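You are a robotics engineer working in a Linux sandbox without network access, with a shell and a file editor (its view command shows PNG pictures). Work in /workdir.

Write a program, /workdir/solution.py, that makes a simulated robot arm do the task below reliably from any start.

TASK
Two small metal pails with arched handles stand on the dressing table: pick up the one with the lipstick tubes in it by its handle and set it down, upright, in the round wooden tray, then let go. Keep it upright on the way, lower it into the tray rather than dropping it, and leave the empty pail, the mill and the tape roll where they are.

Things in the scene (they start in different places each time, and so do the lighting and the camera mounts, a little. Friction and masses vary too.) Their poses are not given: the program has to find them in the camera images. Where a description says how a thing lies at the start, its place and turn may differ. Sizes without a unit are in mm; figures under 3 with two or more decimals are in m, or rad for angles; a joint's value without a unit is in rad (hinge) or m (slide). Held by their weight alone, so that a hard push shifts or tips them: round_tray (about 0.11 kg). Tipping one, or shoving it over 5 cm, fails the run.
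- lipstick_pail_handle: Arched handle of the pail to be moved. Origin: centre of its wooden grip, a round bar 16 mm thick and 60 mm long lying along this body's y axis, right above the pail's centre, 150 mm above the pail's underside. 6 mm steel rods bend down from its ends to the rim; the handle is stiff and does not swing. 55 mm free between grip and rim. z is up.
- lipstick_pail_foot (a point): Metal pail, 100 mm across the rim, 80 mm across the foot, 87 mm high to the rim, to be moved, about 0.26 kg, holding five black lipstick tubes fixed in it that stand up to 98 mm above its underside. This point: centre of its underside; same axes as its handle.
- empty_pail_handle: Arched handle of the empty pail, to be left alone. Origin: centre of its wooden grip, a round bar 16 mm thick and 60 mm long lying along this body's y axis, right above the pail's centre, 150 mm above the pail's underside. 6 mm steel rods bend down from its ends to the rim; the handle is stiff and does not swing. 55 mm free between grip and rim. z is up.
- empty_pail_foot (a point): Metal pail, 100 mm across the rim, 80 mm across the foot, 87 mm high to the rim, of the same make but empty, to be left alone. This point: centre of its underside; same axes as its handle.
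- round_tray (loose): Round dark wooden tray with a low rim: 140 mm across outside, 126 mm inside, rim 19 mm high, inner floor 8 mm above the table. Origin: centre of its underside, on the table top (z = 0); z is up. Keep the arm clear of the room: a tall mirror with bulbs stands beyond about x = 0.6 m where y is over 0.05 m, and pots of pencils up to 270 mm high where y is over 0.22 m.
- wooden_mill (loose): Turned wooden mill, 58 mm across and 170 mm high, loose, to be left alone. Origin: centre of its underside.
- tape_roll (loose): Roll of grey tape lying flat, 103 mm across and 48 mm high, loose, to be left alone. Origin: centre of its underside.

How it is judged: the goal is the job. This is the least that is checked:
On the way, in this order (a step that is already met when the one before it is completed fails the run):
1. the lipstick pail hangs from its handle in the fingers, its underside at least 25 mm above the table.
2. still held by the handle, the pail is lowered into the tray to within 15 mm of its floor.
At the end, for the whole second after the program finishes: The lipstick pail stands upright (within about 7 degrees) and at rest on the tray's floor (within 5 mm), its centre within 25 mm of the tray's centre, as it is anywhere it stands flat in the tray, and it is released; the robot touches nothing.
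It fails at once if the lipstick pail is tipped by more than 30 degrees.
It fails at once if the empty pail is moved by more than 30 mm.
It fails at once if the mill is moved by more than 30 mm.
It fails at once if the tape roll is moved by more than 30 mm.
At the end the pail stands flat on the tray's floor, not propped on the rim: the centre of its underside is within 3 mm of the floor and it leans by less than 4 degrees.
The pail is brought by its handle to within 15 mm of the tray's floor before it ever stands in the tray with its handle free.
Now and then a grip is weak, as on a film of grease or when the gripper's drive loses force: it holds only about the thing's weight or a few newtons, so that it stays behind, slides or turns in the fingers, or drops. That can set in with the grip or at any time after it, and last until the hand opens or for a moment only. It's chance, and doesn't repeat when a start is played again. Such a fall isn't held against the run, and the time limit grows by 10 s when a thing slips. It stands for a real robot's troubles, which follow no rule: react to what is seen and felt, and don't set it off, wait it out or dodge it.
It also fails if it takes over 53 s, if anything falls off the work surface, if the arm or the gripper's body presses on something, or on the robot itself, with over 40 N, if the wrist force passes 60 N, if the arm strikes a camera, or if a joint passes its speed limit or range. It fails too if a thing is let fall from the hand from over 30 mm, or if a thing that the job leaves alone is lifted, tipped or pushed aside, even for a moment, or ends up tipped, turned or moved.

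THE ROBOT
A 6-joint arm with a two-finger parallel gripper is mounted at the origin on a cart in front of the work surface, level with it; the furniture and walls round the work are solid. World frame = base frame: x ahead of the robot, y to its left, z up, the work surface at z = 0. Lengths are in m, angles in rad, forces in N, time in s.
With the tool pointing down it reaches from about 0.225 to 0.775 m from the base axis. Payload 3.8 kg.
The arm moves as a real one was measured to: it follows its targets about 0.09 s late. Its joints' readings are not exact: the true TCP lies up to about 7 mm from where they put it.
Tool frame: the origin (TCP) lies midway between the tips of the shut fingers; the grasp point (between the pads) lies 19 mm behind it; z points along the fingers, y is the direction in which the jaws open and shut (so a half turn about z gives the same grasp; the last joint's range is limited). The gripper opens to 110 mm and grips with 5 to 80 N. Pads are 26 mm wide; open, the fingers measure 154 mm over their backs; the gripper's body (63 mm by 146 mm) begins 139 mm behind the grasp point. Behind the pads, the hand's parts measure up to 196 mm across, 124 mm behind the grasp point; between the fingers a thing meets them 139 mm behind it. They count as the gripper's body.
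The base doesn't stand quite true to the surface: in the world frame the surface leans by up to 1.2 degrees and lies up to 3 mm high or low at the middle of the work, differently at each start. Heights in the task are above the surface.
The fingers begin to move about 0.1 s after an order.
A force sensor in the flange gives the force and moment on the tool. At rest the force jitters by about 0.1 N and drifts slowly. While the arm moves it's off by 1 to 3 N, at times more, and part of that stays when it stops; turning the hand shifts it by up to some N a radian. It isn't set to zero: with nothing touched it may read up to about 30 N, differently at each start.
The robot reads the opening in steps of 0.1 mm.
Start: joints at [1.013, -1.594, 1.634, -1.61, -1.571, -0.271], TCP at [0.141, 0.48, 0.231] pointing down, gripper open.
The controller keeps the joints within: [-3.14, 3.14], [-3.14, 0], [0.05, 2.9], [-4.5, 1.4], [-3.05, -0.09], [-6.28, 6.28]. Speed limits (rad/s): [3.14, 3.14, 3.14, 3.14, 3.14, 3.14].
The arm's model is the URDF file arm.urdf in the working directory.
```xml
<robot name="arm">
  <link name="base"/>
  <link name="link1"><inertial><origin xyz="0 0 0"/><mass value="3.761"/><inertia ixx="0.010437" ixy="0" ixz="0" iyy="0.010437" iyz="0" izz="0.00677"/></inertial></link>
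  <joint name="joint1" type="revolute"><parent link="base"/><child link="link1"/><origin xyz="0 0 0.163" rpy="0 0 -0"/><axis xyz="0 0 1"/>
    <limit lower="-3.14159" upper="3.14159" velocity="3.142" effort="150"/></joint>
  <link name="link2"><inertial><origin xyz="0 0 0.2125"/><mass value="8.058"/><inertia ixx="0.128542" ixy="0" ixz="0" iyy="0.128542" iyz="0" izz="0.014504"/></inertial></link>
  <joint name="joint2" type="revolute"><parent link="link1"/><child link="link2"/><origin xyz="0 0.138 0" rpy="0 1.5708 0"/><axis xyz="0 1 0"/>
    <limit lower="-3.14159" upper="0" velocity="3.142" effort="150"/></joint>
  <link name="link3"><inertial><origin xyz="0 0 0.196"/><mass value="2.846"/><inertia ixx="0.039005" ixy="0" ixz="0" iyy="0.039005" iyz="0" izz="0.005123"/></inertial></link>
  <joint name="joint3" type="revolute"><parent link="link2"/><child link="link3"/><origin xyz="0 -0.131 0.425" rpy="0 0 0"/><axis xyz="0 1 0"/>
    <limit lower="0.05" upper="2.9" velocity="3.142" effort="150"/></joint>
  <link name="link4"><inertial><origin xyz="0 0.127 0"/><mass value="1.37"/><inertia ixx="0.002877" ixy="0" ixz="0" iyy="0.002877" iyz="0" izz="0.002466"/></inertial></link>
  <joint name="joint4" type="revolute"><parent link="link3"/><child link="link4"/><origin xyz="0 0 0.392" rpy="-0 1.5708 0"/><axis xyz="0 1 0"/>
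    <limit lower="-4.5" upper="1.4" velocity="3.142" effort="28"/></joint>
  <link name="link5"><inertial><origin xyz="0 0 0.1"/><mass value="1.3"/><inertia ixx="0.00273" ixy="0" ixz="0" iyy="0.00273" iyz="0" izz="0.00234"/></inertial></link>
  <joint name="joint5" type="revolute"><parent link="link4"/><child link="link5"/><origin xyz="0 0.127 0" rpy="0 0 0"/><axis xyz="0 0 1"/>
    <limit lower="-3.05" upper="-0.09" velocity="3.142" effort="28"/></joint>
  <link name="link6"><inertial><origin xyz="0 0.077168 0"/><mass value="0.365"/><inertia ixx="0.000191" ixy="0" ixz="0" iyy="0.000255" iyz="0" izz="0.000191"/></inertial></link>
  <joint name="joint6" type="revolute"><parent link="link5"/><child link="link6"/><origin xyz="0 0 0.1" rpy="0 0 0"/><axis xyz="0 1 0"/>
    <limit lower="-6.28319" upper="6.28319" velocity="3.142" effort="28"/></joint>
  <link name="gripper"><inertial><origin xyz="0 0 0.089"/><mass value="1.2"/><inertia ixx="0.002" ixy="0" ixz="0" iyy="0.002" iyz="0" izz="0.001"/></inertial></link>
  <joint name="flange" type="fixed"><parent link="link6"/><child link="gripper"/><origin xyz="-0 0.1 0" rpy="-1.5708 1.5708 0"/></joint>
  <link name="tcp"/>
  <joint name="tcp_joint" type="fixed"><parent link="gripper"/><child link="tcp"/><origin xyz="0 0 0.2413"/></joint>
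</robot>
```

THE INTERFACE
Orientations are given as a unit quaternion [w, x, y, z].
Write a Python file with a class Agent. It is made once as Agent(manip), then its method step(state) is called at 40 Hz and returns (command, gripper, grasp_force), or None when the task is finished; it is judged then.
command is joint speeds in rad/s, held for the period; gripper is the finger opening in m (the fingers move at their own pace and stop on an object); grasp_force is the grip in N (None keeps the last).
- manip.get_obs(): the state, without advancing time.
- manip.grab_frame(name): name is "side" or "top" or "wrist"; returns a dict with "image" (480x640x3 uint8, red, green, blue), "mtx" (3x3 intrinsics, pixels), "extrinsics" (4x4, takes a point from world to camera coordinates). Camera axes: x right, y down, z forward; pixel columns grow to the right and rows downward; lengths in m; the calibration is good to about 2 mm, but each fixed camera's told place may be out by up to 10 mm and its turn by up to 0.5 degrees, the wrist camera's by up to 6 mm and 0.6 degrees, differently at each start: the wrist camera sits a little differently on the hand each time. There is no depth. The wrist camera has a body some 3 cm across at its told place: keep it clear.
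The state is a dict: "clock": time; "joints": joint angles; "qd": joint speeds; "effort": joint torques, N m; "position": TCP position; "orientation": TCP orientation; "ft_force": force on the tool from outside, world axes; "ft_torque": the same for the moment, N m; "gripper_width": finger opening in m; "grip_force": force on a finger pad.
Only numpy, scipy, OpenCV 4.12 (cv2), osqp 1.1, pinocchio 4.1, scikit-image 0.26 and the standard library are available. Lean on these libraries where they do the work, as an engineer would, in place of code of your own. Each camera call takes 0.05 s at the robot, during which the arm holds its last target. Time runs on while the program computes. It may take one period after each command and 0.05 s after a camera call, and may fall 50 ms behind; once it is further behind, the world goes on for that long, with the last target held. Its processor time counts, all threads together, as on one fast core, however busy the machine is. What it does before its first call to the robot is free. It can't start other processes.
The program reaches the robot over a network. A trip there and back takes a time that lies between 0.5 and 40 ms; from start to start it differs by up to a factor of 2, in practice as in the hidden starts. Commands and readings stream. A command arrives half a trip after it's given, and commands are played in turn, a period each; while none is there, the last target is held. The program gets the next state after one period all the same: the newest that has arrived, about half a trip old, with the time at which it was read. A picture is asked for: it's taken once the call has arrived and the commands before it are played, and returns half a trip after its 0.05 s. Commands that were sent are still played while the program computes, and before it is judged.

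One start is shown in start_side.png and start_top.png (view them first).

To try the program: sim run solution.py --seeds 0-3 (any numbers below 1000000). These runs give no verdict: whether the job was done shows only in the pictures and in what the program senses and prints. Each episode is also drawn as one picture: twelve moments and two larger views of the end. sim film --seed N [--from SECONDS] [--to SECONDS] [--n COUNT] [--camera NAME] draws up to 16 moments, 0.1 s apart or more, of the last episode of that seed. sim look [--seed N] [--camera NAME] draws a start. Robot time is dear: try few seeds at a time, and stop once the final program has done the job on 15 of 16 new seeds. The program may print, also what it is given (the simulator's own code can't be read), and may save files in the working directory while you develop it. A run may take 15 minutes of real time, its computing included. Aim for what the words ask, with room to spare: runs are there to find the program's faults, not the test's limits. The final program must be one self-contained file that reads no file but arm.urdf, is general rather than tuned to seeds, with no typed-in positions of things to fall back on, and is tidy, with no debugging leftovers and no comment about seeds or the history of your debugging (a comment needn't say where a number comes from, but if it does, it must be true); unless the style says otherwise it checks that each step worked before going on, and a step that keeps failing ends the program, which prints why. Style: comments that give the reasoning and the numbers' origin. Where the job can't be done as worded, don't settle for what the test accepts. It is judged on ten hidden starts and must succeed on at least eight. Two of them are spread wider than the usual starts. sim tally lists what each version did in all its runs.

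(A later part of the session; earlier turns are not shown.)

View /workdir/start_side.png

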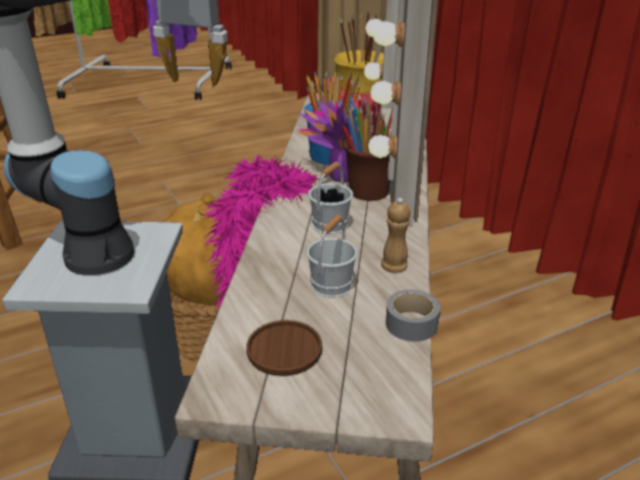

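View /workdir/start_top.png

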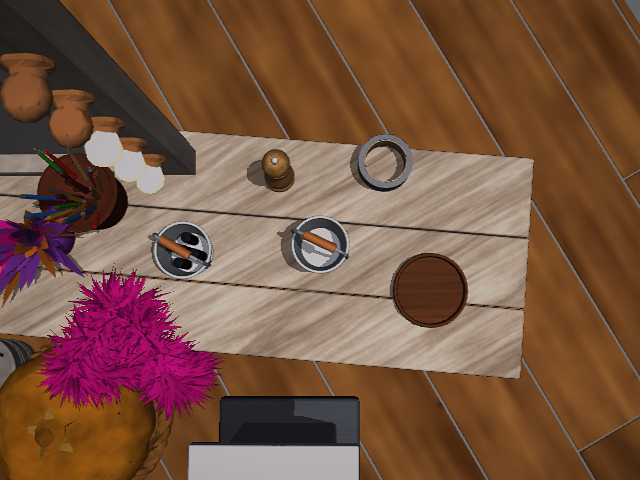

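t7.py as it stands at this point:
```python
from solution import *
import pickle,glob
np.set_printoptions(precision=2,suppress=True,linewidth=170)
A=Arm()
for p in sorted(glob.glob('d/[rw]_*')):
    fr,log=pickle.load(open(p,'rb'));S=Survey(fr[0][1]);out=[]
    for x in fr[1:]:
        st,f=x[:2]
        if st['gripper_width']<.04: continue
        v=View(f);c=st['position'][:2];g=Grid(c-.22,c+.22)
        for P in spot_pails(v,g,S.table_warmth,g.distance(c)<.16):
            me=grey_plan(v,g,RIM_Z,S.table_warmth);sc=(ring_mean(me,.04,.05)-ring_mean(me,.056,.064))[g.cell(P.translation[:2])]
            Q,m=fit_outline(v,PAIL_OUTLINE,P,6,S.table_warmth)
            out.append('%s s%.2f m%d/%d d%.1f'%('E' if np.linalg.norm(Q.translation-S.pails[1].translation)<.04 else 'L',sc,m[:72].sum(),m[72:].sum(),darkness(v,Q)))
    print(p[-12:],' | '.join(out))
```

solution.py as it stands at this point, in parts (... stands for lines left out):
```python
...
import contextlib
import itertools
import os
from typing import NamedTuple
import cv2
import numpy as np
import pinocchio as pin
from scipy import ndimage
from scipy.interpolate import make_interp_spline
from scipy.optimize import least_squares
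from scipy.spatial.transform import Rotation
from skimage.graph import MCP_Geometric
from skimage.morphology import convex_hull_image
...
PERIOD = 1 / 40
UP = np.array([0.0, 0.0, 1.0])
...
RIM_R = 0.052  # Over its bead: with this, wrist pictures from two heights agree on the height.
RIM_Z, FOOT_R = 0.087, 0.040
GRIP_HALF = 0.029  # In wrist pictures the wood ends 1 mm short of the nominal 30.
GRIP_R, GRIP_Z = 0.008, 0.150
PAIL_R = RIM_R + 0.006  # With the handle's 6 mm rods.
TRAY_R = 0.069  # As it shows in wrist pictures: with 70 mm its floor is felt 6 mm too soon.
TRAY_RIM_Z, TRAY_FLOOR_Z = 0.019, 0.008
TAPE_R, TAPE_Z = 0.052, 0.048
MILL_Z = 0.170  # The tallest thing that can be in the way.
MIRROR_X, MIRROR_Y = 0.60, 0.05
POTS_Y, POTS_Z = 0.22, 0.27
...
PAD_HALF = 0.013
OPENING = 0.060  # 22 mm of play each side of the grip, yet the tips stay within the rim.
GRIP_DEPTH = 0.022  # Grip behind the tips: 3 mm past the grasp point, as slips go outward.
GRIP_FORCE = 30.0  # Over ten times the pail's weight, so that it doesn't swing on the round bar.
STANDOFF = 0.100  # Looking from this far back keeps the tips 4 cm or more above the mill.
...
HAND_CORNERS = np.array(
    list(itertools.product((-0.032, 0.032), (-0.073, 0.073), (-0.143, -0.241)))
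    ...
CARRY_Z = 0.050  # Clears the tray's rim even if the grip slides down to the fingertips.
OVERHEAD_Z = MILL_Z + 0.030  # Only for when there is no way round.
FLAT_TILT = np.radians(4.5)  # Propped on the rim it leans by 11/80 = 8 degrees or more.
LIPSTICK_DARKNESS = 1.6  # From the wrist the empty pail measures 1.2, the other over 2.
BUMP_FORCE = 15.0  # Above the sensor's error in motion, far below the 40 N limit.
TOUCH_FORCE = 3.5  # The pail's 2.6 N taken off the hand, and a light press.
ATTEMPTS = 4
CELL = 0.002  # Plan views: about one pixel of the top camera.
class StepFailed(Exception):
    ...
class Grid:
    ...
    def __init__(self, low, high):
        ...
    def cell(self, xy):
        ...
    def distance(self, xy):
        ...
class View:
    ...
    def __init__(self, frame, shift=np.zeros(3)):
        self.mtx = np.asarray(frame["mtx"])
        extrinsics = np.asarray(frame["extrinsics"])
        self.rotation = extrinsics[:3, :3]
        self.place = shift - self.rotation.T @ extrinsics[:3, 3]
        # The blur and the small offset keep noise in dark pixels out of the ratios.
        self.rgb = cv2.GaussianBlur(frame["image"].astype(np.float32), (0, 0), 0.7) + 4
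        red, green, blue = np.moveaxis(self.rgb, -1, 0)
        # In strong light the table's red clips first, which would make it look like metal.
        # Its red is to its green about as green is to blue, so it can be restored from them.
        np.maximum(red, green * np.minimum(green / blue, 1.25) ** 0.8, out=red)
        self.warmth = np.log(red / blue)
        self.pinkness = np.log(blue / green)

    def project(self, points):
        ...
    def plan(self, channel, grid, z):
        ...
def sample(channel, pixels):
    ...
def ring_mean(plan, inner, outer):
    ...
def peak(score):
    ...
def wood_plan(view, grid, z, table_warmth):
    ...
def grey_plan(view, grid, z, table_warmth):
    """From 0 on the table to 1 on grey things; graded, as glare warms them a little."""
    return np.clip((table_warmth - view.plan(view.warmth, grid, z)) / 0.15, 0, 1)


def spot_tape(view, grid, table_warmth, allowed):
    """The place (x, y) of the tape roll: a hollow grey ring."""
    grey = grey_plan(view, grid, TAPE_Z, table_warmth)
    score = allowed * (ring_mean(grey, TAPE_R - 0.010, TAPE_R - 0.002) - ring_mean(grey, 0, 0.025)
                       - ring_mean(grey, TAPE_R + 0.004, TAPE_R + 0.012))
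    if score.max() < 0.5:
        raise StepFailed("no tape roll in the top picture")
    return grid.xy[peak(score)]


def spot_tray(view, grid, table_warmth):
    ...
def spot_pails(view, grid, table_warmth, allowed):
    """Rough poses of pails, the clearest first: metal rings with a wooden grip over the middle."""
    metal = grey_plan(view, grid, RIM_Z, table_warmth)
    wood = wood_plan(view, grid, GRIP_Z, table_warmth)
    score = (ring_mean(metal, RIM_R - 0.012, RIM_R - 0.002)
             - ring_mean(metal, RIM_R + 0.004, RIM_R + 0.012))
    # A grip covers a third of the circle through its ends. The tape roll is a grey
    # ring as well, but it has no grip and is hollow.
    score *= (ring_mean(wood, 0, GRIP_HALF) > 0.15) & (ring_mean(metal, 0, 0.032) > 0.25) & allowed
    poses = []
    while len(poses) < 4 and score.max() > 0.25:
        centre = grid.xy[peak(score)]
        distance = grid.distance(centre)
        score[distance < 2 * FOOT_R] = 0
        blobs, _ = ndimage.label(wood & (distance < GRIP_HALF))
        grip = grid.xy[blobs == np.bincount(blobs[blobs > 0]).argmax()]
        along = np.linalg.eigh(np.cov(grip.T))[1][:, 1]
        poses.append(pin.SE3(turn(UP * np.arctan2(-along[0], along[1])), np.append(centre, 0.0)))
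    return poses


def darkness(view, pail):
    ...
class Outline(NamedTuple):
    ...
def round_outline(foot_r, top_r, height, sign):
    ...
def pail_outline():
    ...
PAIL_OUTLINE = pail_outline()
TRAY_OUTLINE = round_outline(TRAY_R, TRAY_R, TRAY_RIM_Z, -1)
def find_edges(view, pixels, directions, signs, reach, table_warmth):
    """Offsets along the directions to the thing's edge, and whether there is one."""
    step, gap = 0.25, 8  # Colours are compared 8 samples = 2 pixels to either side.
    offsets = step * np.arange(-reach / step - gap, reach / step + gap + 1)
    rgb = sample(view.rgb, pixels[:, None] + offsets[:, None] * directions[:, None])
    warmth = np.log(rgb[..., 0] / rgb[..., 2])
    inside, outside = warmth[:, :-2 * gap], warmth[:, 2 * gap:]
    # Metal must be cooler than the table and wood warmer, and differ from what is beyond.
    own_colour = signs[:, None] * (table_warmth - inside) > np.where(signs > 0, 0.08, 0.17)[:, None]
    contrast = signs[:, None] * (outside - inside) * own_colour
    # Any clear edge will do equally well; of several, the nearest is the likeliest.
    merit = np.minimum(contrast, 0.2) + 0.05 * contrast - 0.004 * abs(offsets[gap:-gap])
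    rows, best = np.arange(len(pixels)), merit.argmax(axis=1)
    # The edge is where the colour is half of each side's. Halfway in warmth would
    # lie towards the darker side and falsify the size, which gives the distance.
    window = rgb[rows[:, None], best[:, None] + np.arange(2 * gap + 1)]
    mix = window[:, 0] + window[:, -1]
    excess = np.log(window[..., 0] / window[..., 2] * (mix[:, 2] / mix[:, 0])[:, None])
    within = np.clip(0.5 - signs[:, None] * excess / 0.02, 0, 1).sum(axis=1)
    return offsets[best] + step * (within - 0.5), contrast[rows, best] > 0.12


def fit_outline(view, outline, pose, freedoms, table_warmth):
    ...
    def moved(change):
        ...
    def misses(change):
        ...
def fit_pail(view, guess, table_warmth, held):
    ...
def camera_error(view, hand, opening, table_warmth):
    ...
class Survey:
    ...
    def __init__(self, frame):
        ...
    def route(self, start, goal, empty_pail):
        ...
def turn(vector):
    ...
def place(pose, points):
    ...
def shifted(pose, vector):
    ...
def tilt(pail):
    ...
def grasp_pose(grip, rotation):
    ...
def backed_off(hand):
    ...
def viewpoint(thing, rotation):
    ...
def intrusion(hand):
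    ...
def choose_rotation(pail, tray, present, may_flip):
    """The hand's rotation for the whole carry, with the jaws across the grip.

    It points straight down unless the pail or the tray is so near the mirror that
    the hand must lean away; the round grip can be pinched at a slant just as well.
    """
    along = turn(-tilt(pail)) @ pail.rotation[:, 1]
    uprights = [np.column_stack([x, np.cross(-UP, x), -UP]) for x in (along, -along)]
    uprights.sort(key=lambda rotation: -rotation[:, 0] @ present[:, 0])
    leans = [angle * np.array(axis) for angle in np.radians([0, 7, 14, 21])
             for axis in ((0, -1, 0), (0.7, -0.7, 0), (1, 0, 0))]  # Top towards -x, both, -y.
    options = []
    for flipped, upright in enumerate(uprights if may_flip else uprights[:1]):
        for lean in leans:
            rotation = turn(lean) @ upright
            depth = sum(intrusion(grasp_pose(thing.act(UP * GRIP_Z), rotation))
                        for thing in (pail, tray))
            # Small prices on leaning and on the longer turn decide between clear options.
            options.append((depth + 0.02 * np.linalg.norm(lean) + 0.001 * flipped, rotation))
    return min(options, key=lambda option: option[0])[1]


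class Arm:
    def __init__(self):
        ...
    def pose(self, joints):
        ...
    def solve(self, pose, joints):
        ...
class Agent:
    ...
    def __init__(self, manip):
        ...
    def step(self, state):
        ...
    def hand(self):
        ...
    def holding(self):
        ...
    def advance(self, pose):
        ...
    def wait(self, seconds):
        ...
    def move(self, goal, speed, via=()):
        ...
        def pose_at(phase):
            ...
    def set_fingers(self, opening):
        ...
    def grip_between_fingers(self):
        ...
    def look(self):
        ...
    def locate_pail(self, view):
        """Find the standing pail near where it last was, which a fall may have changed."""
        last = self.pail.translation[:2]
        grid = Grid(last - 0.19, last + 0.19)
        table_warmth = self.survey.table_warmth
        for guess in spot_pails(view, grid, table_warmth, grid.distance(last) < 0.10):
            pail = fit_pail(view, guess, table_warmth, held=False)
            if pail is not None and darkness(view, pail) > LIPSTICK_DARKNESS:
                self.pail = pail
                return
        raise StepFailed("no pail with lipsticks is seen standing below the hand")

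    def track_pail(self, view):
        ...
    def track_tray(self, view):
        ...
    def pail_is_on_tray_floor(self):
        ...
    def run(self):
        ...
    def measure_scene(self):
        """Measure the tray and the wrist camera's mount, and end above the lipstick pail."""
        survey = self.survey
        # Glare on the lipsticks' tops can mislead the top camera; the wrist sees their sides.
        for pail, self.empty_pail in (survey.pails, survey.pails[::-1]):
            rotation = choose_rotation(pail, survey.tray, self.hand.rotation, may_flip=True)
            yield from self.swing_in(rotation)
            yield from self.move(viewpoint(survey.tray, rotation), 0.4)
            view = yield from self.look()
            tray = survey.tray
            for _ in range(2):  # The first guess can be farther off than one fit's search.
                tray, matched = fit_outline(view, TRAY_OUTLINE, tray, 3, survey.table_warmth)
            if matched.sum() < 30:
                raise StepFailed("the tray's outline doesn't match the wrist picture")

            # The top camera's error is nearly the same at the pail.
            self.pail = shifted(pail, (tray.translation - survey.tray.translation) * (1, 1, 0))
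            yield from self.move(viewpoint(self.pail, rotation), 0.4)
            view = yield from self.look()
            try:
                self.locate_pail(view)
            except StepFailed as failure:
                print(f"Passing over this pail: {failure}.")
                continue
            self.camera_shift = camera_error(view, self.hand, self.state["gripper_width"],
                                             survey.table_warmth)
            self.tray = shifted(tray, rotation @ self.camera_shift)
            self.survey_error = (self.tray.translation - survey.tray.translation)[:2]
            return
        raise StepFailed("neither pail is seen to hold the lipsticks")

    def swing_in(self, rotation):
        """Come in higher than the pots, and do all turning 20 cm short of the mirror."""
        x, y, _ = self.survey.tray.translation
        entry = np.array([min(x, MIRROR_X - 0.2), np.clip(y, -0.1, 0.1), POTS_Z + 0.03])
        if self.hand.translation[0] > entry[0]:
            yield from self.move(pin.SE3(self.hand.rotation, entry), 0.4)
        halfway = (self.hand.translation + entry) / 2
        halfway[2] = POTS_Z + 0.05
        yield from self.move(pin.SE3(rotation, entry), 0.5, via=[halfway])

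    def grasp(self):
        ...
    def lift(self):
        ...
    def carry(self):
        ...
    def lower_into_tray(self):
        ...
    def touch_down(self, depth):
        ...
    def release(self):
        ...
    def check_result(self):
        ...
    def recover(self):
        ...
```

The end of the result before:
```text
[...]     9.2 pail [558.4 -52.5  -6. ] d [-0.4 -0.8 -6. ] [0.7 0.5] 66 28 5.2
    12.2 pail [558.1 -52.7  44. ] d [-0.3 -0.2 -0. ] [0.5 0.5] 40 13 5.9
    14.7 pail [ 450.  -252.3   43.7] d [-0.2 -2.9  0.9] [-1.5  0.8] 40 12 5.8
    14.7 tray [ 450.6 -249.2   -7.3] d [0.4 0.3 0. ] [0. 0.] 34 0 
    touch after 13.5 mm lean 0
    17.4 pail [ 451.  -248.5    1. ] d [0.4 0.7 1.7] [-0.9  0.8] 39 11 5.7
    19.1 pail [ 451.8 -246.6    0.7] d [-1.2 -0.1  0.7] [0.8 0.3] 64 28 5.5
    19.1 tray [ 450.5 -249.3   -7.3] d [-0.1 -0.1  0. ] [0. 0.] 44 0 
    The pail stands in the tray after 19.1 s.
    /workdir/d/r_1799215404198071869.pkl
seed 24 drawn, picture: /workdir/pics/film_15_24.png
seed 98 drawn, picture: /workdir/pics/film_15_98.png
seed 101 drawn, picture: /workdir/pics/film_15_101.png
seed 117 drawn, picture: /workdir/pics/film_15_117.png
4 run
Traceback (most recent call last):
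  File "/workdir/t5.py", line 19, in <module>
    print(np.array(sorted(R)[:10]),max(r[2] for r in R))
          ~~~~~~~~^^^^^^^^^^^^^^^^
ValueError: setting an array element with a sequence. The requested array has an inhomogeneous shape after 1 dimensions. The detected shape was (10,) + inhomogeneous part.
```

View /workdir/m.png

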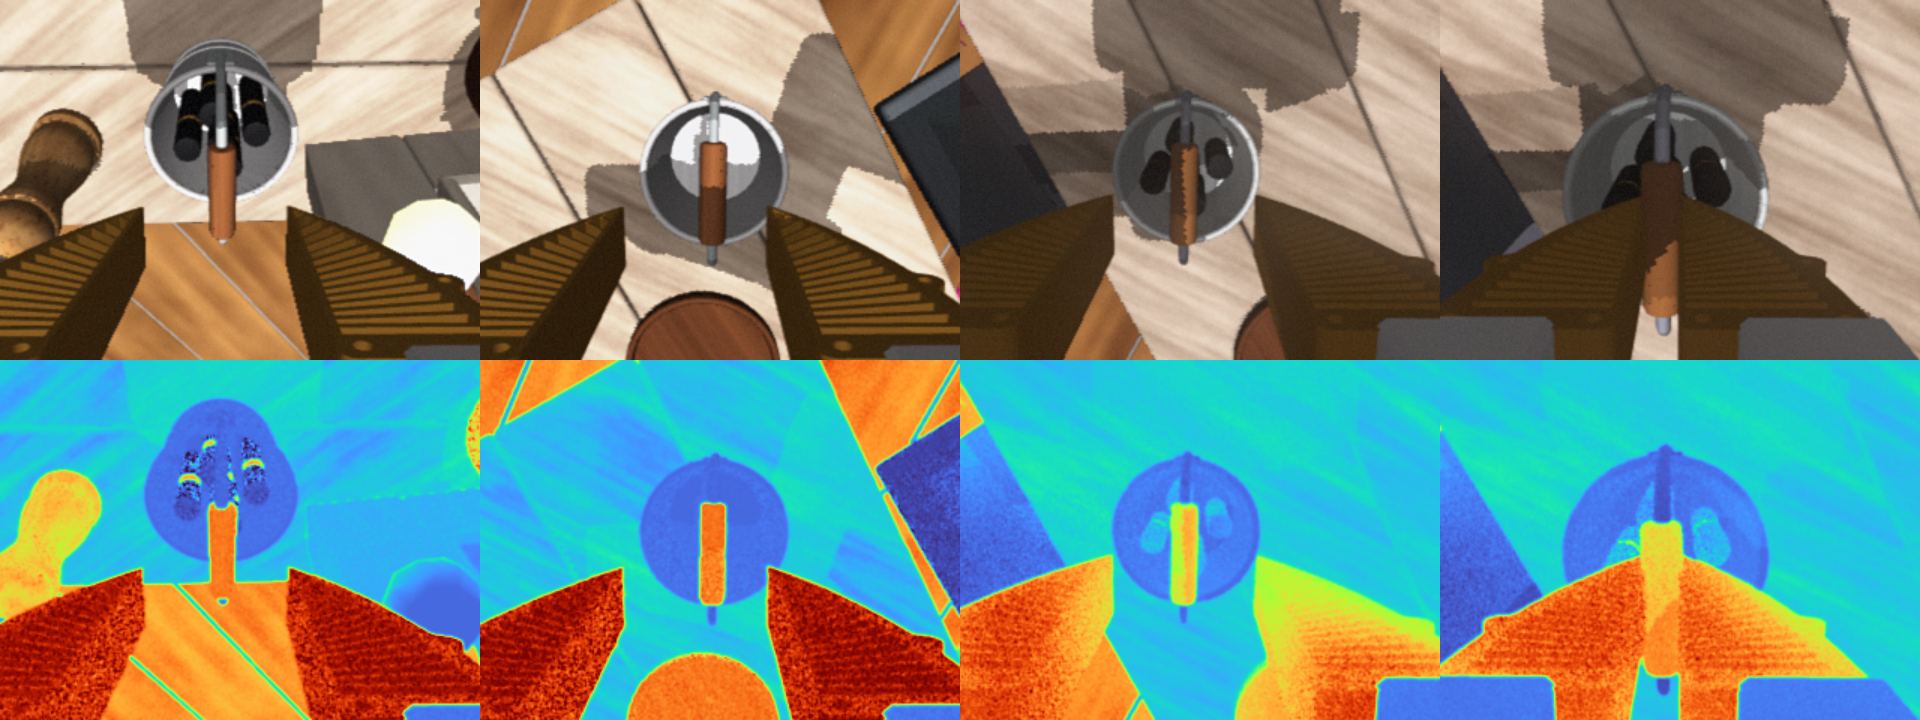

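```bash
cd /workdir; cat > t8.py <<'E'
from solution import *
import pickle,glob
I=[]
for p in ['d/r_1799215166700449017.pkl','d/r_1799215397850566488.pkl','d/r_1799215392504837565.pkl','d/r_1799215176934601337.pkl']:
    fr,log=pickle.load(open(p,'rb'))
    for k in (0,1):
        im=cv2.GaussianBlur(fr[k][1]['image'].astype('f4'),(0,0),.7)+4
        im=im[150:330,150:500] if k==0 else im[:250]
        w=np.log(im[...,0]/im[...,2]);m=(w>.05)&(w<.5)
        print(k,' '.join('%d:%.2f/%.2f'%(b,np.median(w[s]),np.median(np.log(im[...,1]/im[...,2])[s])) for b in range(60,260,15) if (s:=m&(abs(im[...,1]-b)<8)).sum()>300),im.max())
    I.append(np.hstack([cv2.resize(f['image'][130:370,200:440,::-1],None,fx=1.6,fy=1.6) for _,f,_ in fr[1:6]]+[np.zeros((384,384,3),'u1')]*(6-min(6,len(fr)))))
cv2.imwrite('m.png',np.vstack(I[1:3]))
E
python t8.py
```

View /workdir/m.png

```text
0 60:0.15/0.05 75:0.12/0.04 90:0.32/0.15 105:0.31/0.15 120:0.34/0.16 135:0.37/0.18 150:0.34/0.17 165:0.31/0.15 180:0.28/0.14 195:0.22/0.13 211.43103
1 60:0.28/0.14 75:0.29/0.15 90:0.31/0.16 105:0.29/0.15 120:0.27/0.14 135:0.28/0.14 150:0.28/0.14 165:0.31/0.16 180:0.28/0.15 195:0.26/0.14 210:0.22/0.12 225:0.18/0.11 240:0.12/0.09 245.31459
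0 60:0.33/0.13 75:0.35/0.15 90:0.33/0.14 105:0.30/0.13 120:0.32/0.14 135:0.35/0.16 150:0.32/0.14 165:0.28/0.13 180:0.18/0.11 196.50978
1 60:0.19/0.09 75:0.27/0.13 90:0.28/0.13 105:0.27/0.13 120:0.28/0.13 135:0.27/0.12 150:0.27/0.13 165:0.26/0.12 180:0.25/0.12 195:0.24/0.12 210:0.21/0.11 225:0.15/0.10 240:0.10/0.09 240.10829
0 60:0.20/0.08 75:0.33/0.15 90:0.33/0.14 105:0.33/0.14 120:0.33/0.15 135:0.36/0.16 150:0.33/0.15 165:0.30/0.14 180:0.27/0.12 195:0.25/0.11 237.75247
1 60:0.41/0.15 75:0.32/0.15 90:0.29/0.14 105:0.26/0.13 120:0.27/0.12 135:0.27/0.13 150:0.29/0.15 165:0.26/0.13 180:0.24/0.12 195:0.21/0.11 210:0.19/0.10 235.93301
0 60:0.31/0.16 75:0.33/0.17 90:0.31/0.16 105:0.32/0.16 120:0.32/0.16 135:0.36/0.18 150:0.33/0.17 165:0.31/0.16 180:0.28/0.15 195:0.25/0.14 210:0.23/0.13 234.75334
1 60:0.25/0.12 75:0.21/0.11 90:0.32/0.16 105:0.29/0.15 120:0.28/0.14 135:0.30/0.15 150:0.31/0.16 165:0.29/0.15 180:0.28/0.14 195:0.26/0.14 210:0.23/0.12 225:0.19/0.11 240:0.17/0.16 248.56738
```

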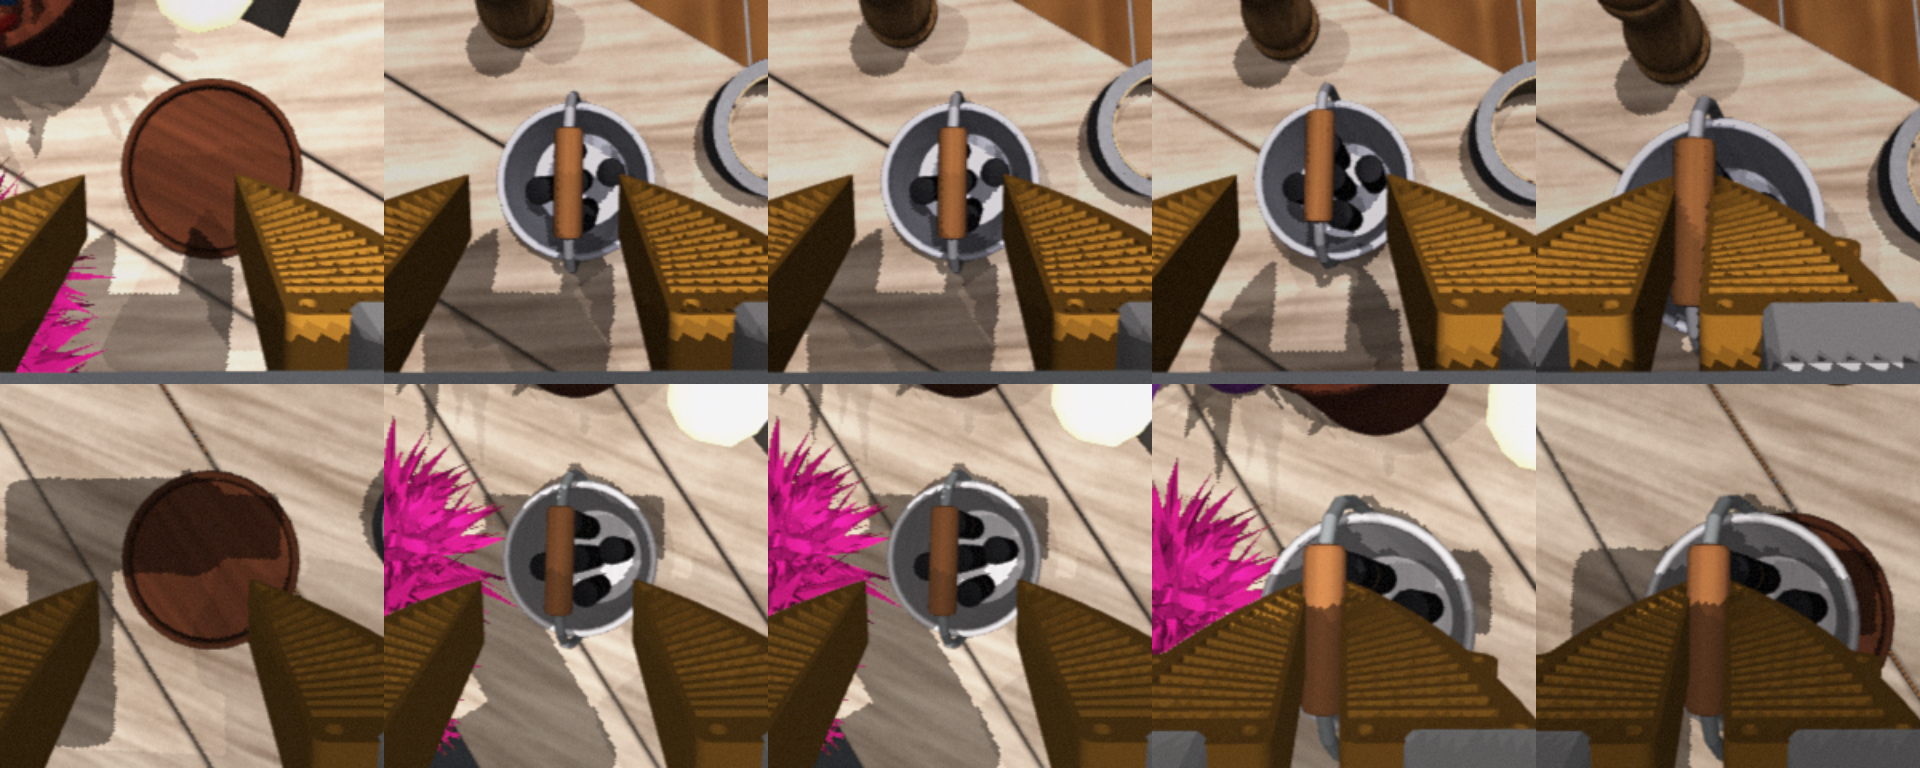

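```bash
cd /workdir; python - <<'E'
s=open('solution.py').read()
def rep(a,b):
    global s
    assert s.count(a)==1,a
    s=s.replace(a,b)
rep("np.minimum(green / blue, 1.25) ** 0.8","np.minimum(green / blue, 1.15)")
rep('''graded, as glare warms them a little."""''','''graded, as glare brings the two closer."""''')
rep("grid, z)) / 0.15, 0, 1)","grid, z)) / 0.25, 0, 1)")
rep("ring_mean(metal, 0, 0.032) > 0.25","ring_mean(metal, 0, 0.032) > 0.18")
rep("score.max() < 0.5:\n        raise StepFailed(\"no tape","score.max() < 0.35:\n        raise StepFailed(\"no tape")
rep("contrast[rows, best] > 0.12","contrast[rows, best] > 0.10")
rep('''        for guess in spot_pails(view, grid, table_warmth, grid.distance(last) < 0.10):
            pail = fit_pail(view, guess, table_warmth, held=False)
            if pail is not None and darkness(view, pail) > LIPSTICK_DARKNESS:
                self.pail = pail
                return
        raise StepFailed("no pail with lipsticks is seen standing below the hand")
''','''        other = self.empty_pail.translation[:2] + self.survey_error
        allowed = (grid.distance(last) < 0.12) & (grid.distance(other) > RIM_R)
        for guess in spot_pails(view, grid, table_warmth, allowed):
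            pail = fit_pail(view, guess, table_warmth, held=False)
            if pail is not None:
                self.pail = pail
                return
        raise StepFailed("the pail isn't seen standing below the hand")
''')
a=s.index("            # The top camera's error is nearly");b=s.index("    def swing_in")
s=s[:a]+'''            # The top camera's error is nearly the same all over the table.
            self.survey_error = (tray.translation - survey.tray.translation)[:2]
            self.pail = shifted(pail, np.append(self.survey_error, 0))
            yield from self.move(viewpoint(self.pail, rotation), 0.4)
            view = yield from self.look()
            self.locate_pail(view)
            if darkness(view, self.pail) > LIPSTICK_DARKNESS:
                break
        else:
            raise StepFailed("neither pail is seen to hold the lipsticks")

        self.camera_shift = camera_error(view, self.hand, self.state["gripper_width"],
                                         survey.table_warmth)
        correction = rotation @ self.camera_shift
        self.tray = shifted(tray, correction)
        self.survey_error += correction[:2]

'''+s[b:]
rep('''    for flipped, upright in enumerate(uprights if may_flip else uprights[:1]):''','''    for upright in uprights if may_flip else uprights[:1]:''')
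rep('''            # Small prices on leaning and on the longer turn decide between clear options.
            options.append((depth + 0.02 * np.linalg.norm(lean) + 0.001 * flipped, rotation))
''','''            # Small prices decide between clear options: lean little, lean towards the
            # camera (the fingers then hide less), and turn little, above all once there.
            change = np.linalg.norm(pin.log3(rotation @ present.T))
            price = (0.02 * np.linalg.norm(lean) - 0.01 * rotation[2, 0]
                     + (0.0005 if may_flip else 0.03) * change)
            options.append((depth + price, rotation))
''')
open('solution.py','w').write(s)
E
sed -i 's/<.22)$/<.22)[:2]/' t5.py; python t5.py | tail -12;  python t7.py | cut -c1-170
cat > drop_tail.py <<'E'

_A2=Agent
class Agent(_A2):
    t0=None
    def step(s,st):
        r=super().step(st)
        if r and s.holding and s.t0 is None:
            o=s.pail.translation-s.tray.translation; d=np.linalg.norm(o[:2])
            if COND: s.t0=st['clock']; print('DROP at',s.t0,1e3*o)
        if r and s.t0 and st['clock']<s.t0+.25: r=(r[0],.024,r[2])
        return r
E
mk(){ cat solution.py dbg_tail.py drop_tail.py | sed "s/COND/$2/" > $1; }
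mk drop_mid.py "d<.17 and o[2]>.04"; mk drop_rim.py "d<.072"; mk drop_in.py "d<.01 and o[2]<.046"
sim run drop_mid.py --seeds 18; sim run drop_rim.py --seeds 0,31; sim run drop_in.py --seeds 69
```

```text
140 high
[[  1.03999996  69.           1.29999995   1.29999995]
 [  1.21000004  54.           1.10000002   1.29999995]
 [  1.25       133.           1.39999998   1.70000005]
 [  1.25       144.           1.20000005   1.60000002]
 [  1.26999998  38.           1.20000005   1.5       ]
 [  1.33000004 122.           1.20000005   1.60000002]
 [  1.39999998 146.           1.39999998   2.        ]
 [  1.40999997  25.           1.29999995   1.79999995]
 [  1.40999997 125.           1.20000005   1.70000005]
 [  1.42999995  59.           1.29999995   1.79999995]] 1.6
[ 0.84  0.07  0.66 -0.23  0.97  0.69  0.33] [ 0.97  0.19  0.72 -0.14  1.    0.98  0.69]
65414326.pkl 
27025691.pkl L s0.64 m60/28 d8.8 | L s0.70 m67/28 d6.5 | L s0.53 m57/1 d1.7 | L s0.70 m67/28 d6.5 | L s0.53 m57/1 d1.7 | L s0.79 m62/28 d6.7
59415529.pkl E s0.79 m67/28 d1.2 | L s0.25 m18/8 d1.4 | L s0.88 m66/28 d5.5 | E s0.49 m38/20 d1.2 | L s0.88 m66/26 d5.4 | E s0.48 m40/22 d1.2 | L s0.83 m63/28 d5.6 | E s0
00449017.pkl L s0.51 m38/4 d2.5 | E s0.36 m61/22 d1.7 | L s0.62 m67/23 d7.5 | E s0.73 m62/28 d1.1
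04345984.pkl L s0.75 m64/28 d2.4 | L s0.75 m64/28 d2.4 | L s0.79 m64/28 d2.2
34601337.pkl L s0.36 m5/11 d1.3 | L s0.28 m45/5 d2.7 | L s0.72 m61/24 d6.8 | L s0.72 m61/27 d6.9 | L s0.85 m61/27 d6.8 | L s0.34 m37/11 d1.0 | E s0.29 m25/13 d1.2
20481766.pkl L s0.64 m58/28 d5.4 | L s0.64 m58/28 d5.4 | L s0.74 m60/27 d5.5 | L s0.30 m14/24 d1.1
04837565.pkl L s0.74 m62/28 d5.7 | L s0.74 m62/28 d5.9 | L s0.76 m55/28 d6.8 | L s0.26 m69/1 d2.7
99487915.pkl L s0.52 m38/4 d2.5 | E s0.36 m60/24 d1.7 | L s0.62 m67/22 d7.7 | L s0.62 m67/22 d7.2 | L s0.61 m62/28 d7.8 | E s0.34 m61/4 d1.6 | L s0.26 m15/14 d2.0
50566488.pkl L s0.71 m58/28 d2.7 | L s0.30 m68/9 d4.0 | L s0.71 m58/28 d2.5 | L s0.34 m69/6 d4.0 | L s0.72 m59/28 d7.0 | L s0.29 m58/5 d3.9 | L s0.69 m58/28 d7.8
98071869.pkl L s0.85 m66/28 d5.5 | L s0.85 m66/28 d5.8 | L s0.85 m66/28 d5.2 | L s0.85 m64/28 d5.5
67976215.pkl L s0.27 m35/4 d1.1 | L s0.85 m67/28 d5.7 | E s0.32 m68/26 d1.2 | L s0.85 m63/28 d5.9 | E s0.35 m68/27 d1.3
17425204.pkl L s0.83 m65/28 d6.6 | L s0.79 m59/28 d6.9
seed 18: ran (24.84 s, 0.12 s of it while the program computed)
  peaks (forces smoothed over 0.04 s; joint_speed as a share of its limit): {'wrist_N': 10.9, 'joint_speed': 0.63}
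  printed:
    5.0 tray [ 445.9 -255.5   -0.4] d [ -2.1 -13.5  -0.4] [0. 0.] 72 0 
    5.0 tray [ 445.9 -255.5   -0.4] d [-0. -0.  0.] [0. 0.] 72 0 
    6.6 pail [567.1   3.6   2. ] d [ 1.2 -0.9  2. ] [-0.1  0.3] 63 24 6.2
    6.6 tips [-4.7 -0.3  5.4] 30
    7.0 pail [563.6   3.6  -4.3] d [ 2.5  0.  -4.3] [-0.  0.] 64 24 6.2
    9.9 pail [562.5   5.4  45.6] d [-1.1  1.8 -0.2] [1.2 0.7] 41 9 6.3
    DROP at 12.15 [-64.3 156.3  50.8]
    Attempt 1 failed at 12.5 s: the pail slipped out of the fingers.
    13.8 pail [ 363.3 -137.2   -7.3] d [ 3.3  1.2 -7.3] [ 0.3 -0.3] 64 28 6.3
    14.4 pail [ 362.8 -137.4   -6.9] d [ 3.5 -0.2 -6.9] [ 0.3 -0.2] 63 27 6.5
    17.3 pail [ 361.7 -135.8   43.2] d [-1.2  1.7  0.1] [1.4 0.6] 41 11 6.5
    19.1 pail [ 441.4 -257.8   42.7] d [-0.5 -2.1 -1. ] [-0.2  0.8] 40 14 6.5
    19.1 tray [ 442.  -255.4   -6.3] d [0.1 0.2 0. ] [0. 0.] 38 0 
    touch after 14.0 mm lean 7
    21.7 pail [ 441.9 -254.9    1.1] d [-0.1  0.5  1.4] [0.2 0.9] 41 14 6.6
    23.5 pail [ 442.9 -255.     2.2] d [ 1.  -0.1  2.2] [0.4 0.2] 61 26 6.7
    23.5 tray [ 442.1 -255.7   -6.3] d [ 0.  -0.2  0. ] [0. 0.] 44 0 
    The pail stands in the tray after 23.5 s.
    /workdir/d/r_1799215584531593933.pkl
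seed 18 drawn, picture: /workdir/pics/film_16_18.png
1 run
seed 0: ran (22.21 s, 0.1 s of it while the program computed)
  peaks (forces smoothed over 0.04 s; joint_speed as a share of its limit): {'wrist_N': 10.5, 'joint_speed': 0.63}
  printed:
    5.2 tray [534.2  37.    1. ] d [-3.8  1.   1. ] [0. 0.] 72 0 
    5.2 tray [534.2  37.    1. ] d [ 0.  0. -0.] [0. 0.] 72 0 
    6.3 pail [ 532.3 -117.9   -1.5] d [ 0.1 -0.9 -1.5] [ 0.6 -0.1] 64 28 6.2
    6.3 tips [-4.5 -0.1  2.5] 30
    6.6 pail [ 529.4 -121.6   -4. ] d [-0.8  0.4 -4. ] [ 0.5 -0.1] 64 28 6.2
    9.6 pail [ 527.6 -120.6   42.1] d [-1.9  1.  -3.8] [1.  0.8] 40 9 6.3
    DROP at 10.375 [ -5.7 -67.7  47.4]
    Attempt 1 failed at 10.7 s: the pail slipped out of the fingers.
    11.9 pail [522.3   2.2  11.9] d [-4.7 -9.7 11.9] [-7.   2.6] 63 28 8.7
    12.6 pail [523.6   2.8  11.1] d [-4.7 -7.4 11.1] [-6.4  1.8] 65 25 6.7
    15.6 pail [520.6   5.   61.7] d [-3.   2.3  0.6] [1.3 1.6] 40 10 6.5
    16.5 pail [532.2  32.4  47.4] d [ 0.8 -1.1 -1.2] [0.6 1.1] 40 12 6.5
    16.5 tray [530.   32.9  -1.5] d [-1.4 -0.6  0. ] [0. 0.] 39 0 
    touch after 13.7 mm lean 0
    19.1 pail [532.3  31.9   6.1] d [ 2.3 -1.   1.3] [-0.2 -0.2] 40 10 6.2
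    20.8 pail [532.2  31.6   6.7] d [-0.   1.7  6.7] [0.1 0.3] 64 28 6.9
    20.8 tray [530.3  32.5  -1.5] d [ 0.3 -0.4  0. ] [0. 0.] 43 0 
    The pail stands in the tray after 20.8 s.
    /workdir/d/r_1799215627295341290.pkl
seed 31: ran (24.82 s, 0.12 s of it while the program computed)
  peaks (forces smoothed over 0.04 s; joint_speed as a share of its limit): {'wrist_N': 6.13, 'joint_speed': 0.63}
  printed:
    5.4 tray [ 487.2 -147.1   -3.5] d [-12.8  -1.1  -3.5] [0. 0.] 71 0 
    5.4 tray [ 487.1 -147.1   -3.5] d [-0.  0.  0.] [0. 0.] 71 0 
    7.1 pail [551.9 136.9   0.3] d [ 2.8 -0.   0.3] [0.5 0.4] 61 27 7.0
    7.1 tips [2.1 3.9 2.3] 30
    7.4 pail [553.4 133.3  -2.7] d [ 3.4  0.5 -2.7] [0.6 0.4] 61 26 7.0
    10.4 pail [553.3 133.5  46. ] d [-0.1  0.1 -1.2] [0.9 0.6] 46 5 6.2
    DROP at 12.45 [ 4.  71.7 50.5]
    Attempt 1 failed at 12.8 s: the pail slipped out of the fingers.
    14.1 pail [498.6 -97.7  11.8] d [ 4.2 15.5 11.8] [13.5 -4.7] 53 19 6.5
    14.9 pail [493.2 -96.7  13.5] d [ 8.6 23.  13.5] [14.1 -0.7] 61 25 7.1
    18.1 pail [493.8 -98.1  59.2] d [ 0.6 -1.4 -4.3] [-0.9 -0.2] 47 11 6.7
    19.2 pail [ 488.8 -147.1   42.4] d [ 0.2  3.7 -1. ] [ 1.7 -0.4] 41 12 6.4
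    19.2 tray [ 488.5 -151.8   -6.5] d [-0.1 -1.1  0. ] [0. 0.] 40 0 
    touch after 13.2 mm lean 21
    21.7 pail [ 488.2 -151.4    1.5] d [-0.2  0.4  1.3] [ 2.1 -0.2] 42 12 6.4
    23.4 pail [ 488.3 -154.9    2.8] d [2.  0.5 2.8] [1.  0.4] 62 27 7.0
    23.4 tray [ 489.3 -151.3   -6.5] d [0.8 0.6 0. ] [0. 0.] 45 0 
    The pail stands in the tray after 23.4 s.
    /workdir/d/r_1799215629528893118.pkl
seed 0 drawn, picture: /workdir/pics/film_18_0.png
seed 31 drawn, picture: /workdir/pics/film_18_31.png
2 run
seed 69: ran (22.55 s, 0.1 s of it while the program computed)
  peaks (forces smoothed over 0.04 s; joint_speed as a share of its limit): {'wrist_N': 11.9, 'joint_speed': 0.5}
  printed:
    3.9 tray [ 416.4 -300.4   -9.9] d [ 4.4  3.6 -9.9] [0. 0.] 71 0 
    3.9 tray [ 416.3 -300.4   -9.9] d [-0.  0. -0.] [0. 0.] 71 0 
    5.2 pail [420.3 -83.7  -7.5] d [-0.   0.7 -7.5] [ 1.1 -0.5] 64 28 2.3
    5.2 tips [ 4.  -0.4  0.3] 30
    5.5 pail [418.4 -87.4  -7.7] d [ 0.1  0.3 -7.7] [ 1.  -0.5] 64 28 2.4
    8.5 pail [416.5 -86.2  42.4] d [-1.9  1.1  0.1] [1.7 0.9] 38 10 2.6
    10.9 pail [ 416.1 -304.6   39.8] d [ 1.6 -0.5  0. ] [ 1.2 -0.2] 38 13 2.5
    10.9 tray [ 414.6 -304.1  -10.2] d [0.1 0.  0. ] [0. 0.] 32 0 
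    DROP at 11.1417 [ 1.2 -0.5 45.7]
    Attempt 1 failed at 11.5 s: the pail slipped out of the fingers.
    13.0 pail [ 405.3 -319.2   -3.2] d [ 0.2  1.  -3.2] [ 1.4 -0.5] 57 28 2.4
    16.0 pail [ 405.2 -318.8   46.6] d [-0.1  0.4 -0.2] [ 1.5 -0.3] 38 13 2.5
    16.8 pail [ 414.7 -304.4   40.1] d [ 0.  -0.3  0.3] [ 1.3 -0.3] 38 14 2.5
    16.8 tray [ 414.6 -304.3  -10.2] d [-0.  -0.2  0. ] [0. 0.] 35 0 
    touch after 13.5 mm lean 0
    19.4 pail [ 414.7 -303.8   -2.7] d [0.  0.5 1. ] [ 1.7 -0.2] 39 13 2.6
    21.2 pail [ 414.8 -304.5   -2.8] d [ 2.2  3.2 -2.8] [ 1.2 -0.5] 64 28 2.2
    21.2 tray [ 414.5 -304.3  -10.2] d [-0.1 -0.   0. ] [0. 0.] 44 0 
    The pail stands in the tray after 21.2 s.
    /workdir/d/r_1799215673501393439.pkl
seed 69 drawn, picture: /workdir/pics/film_19_69.png
1 run
```

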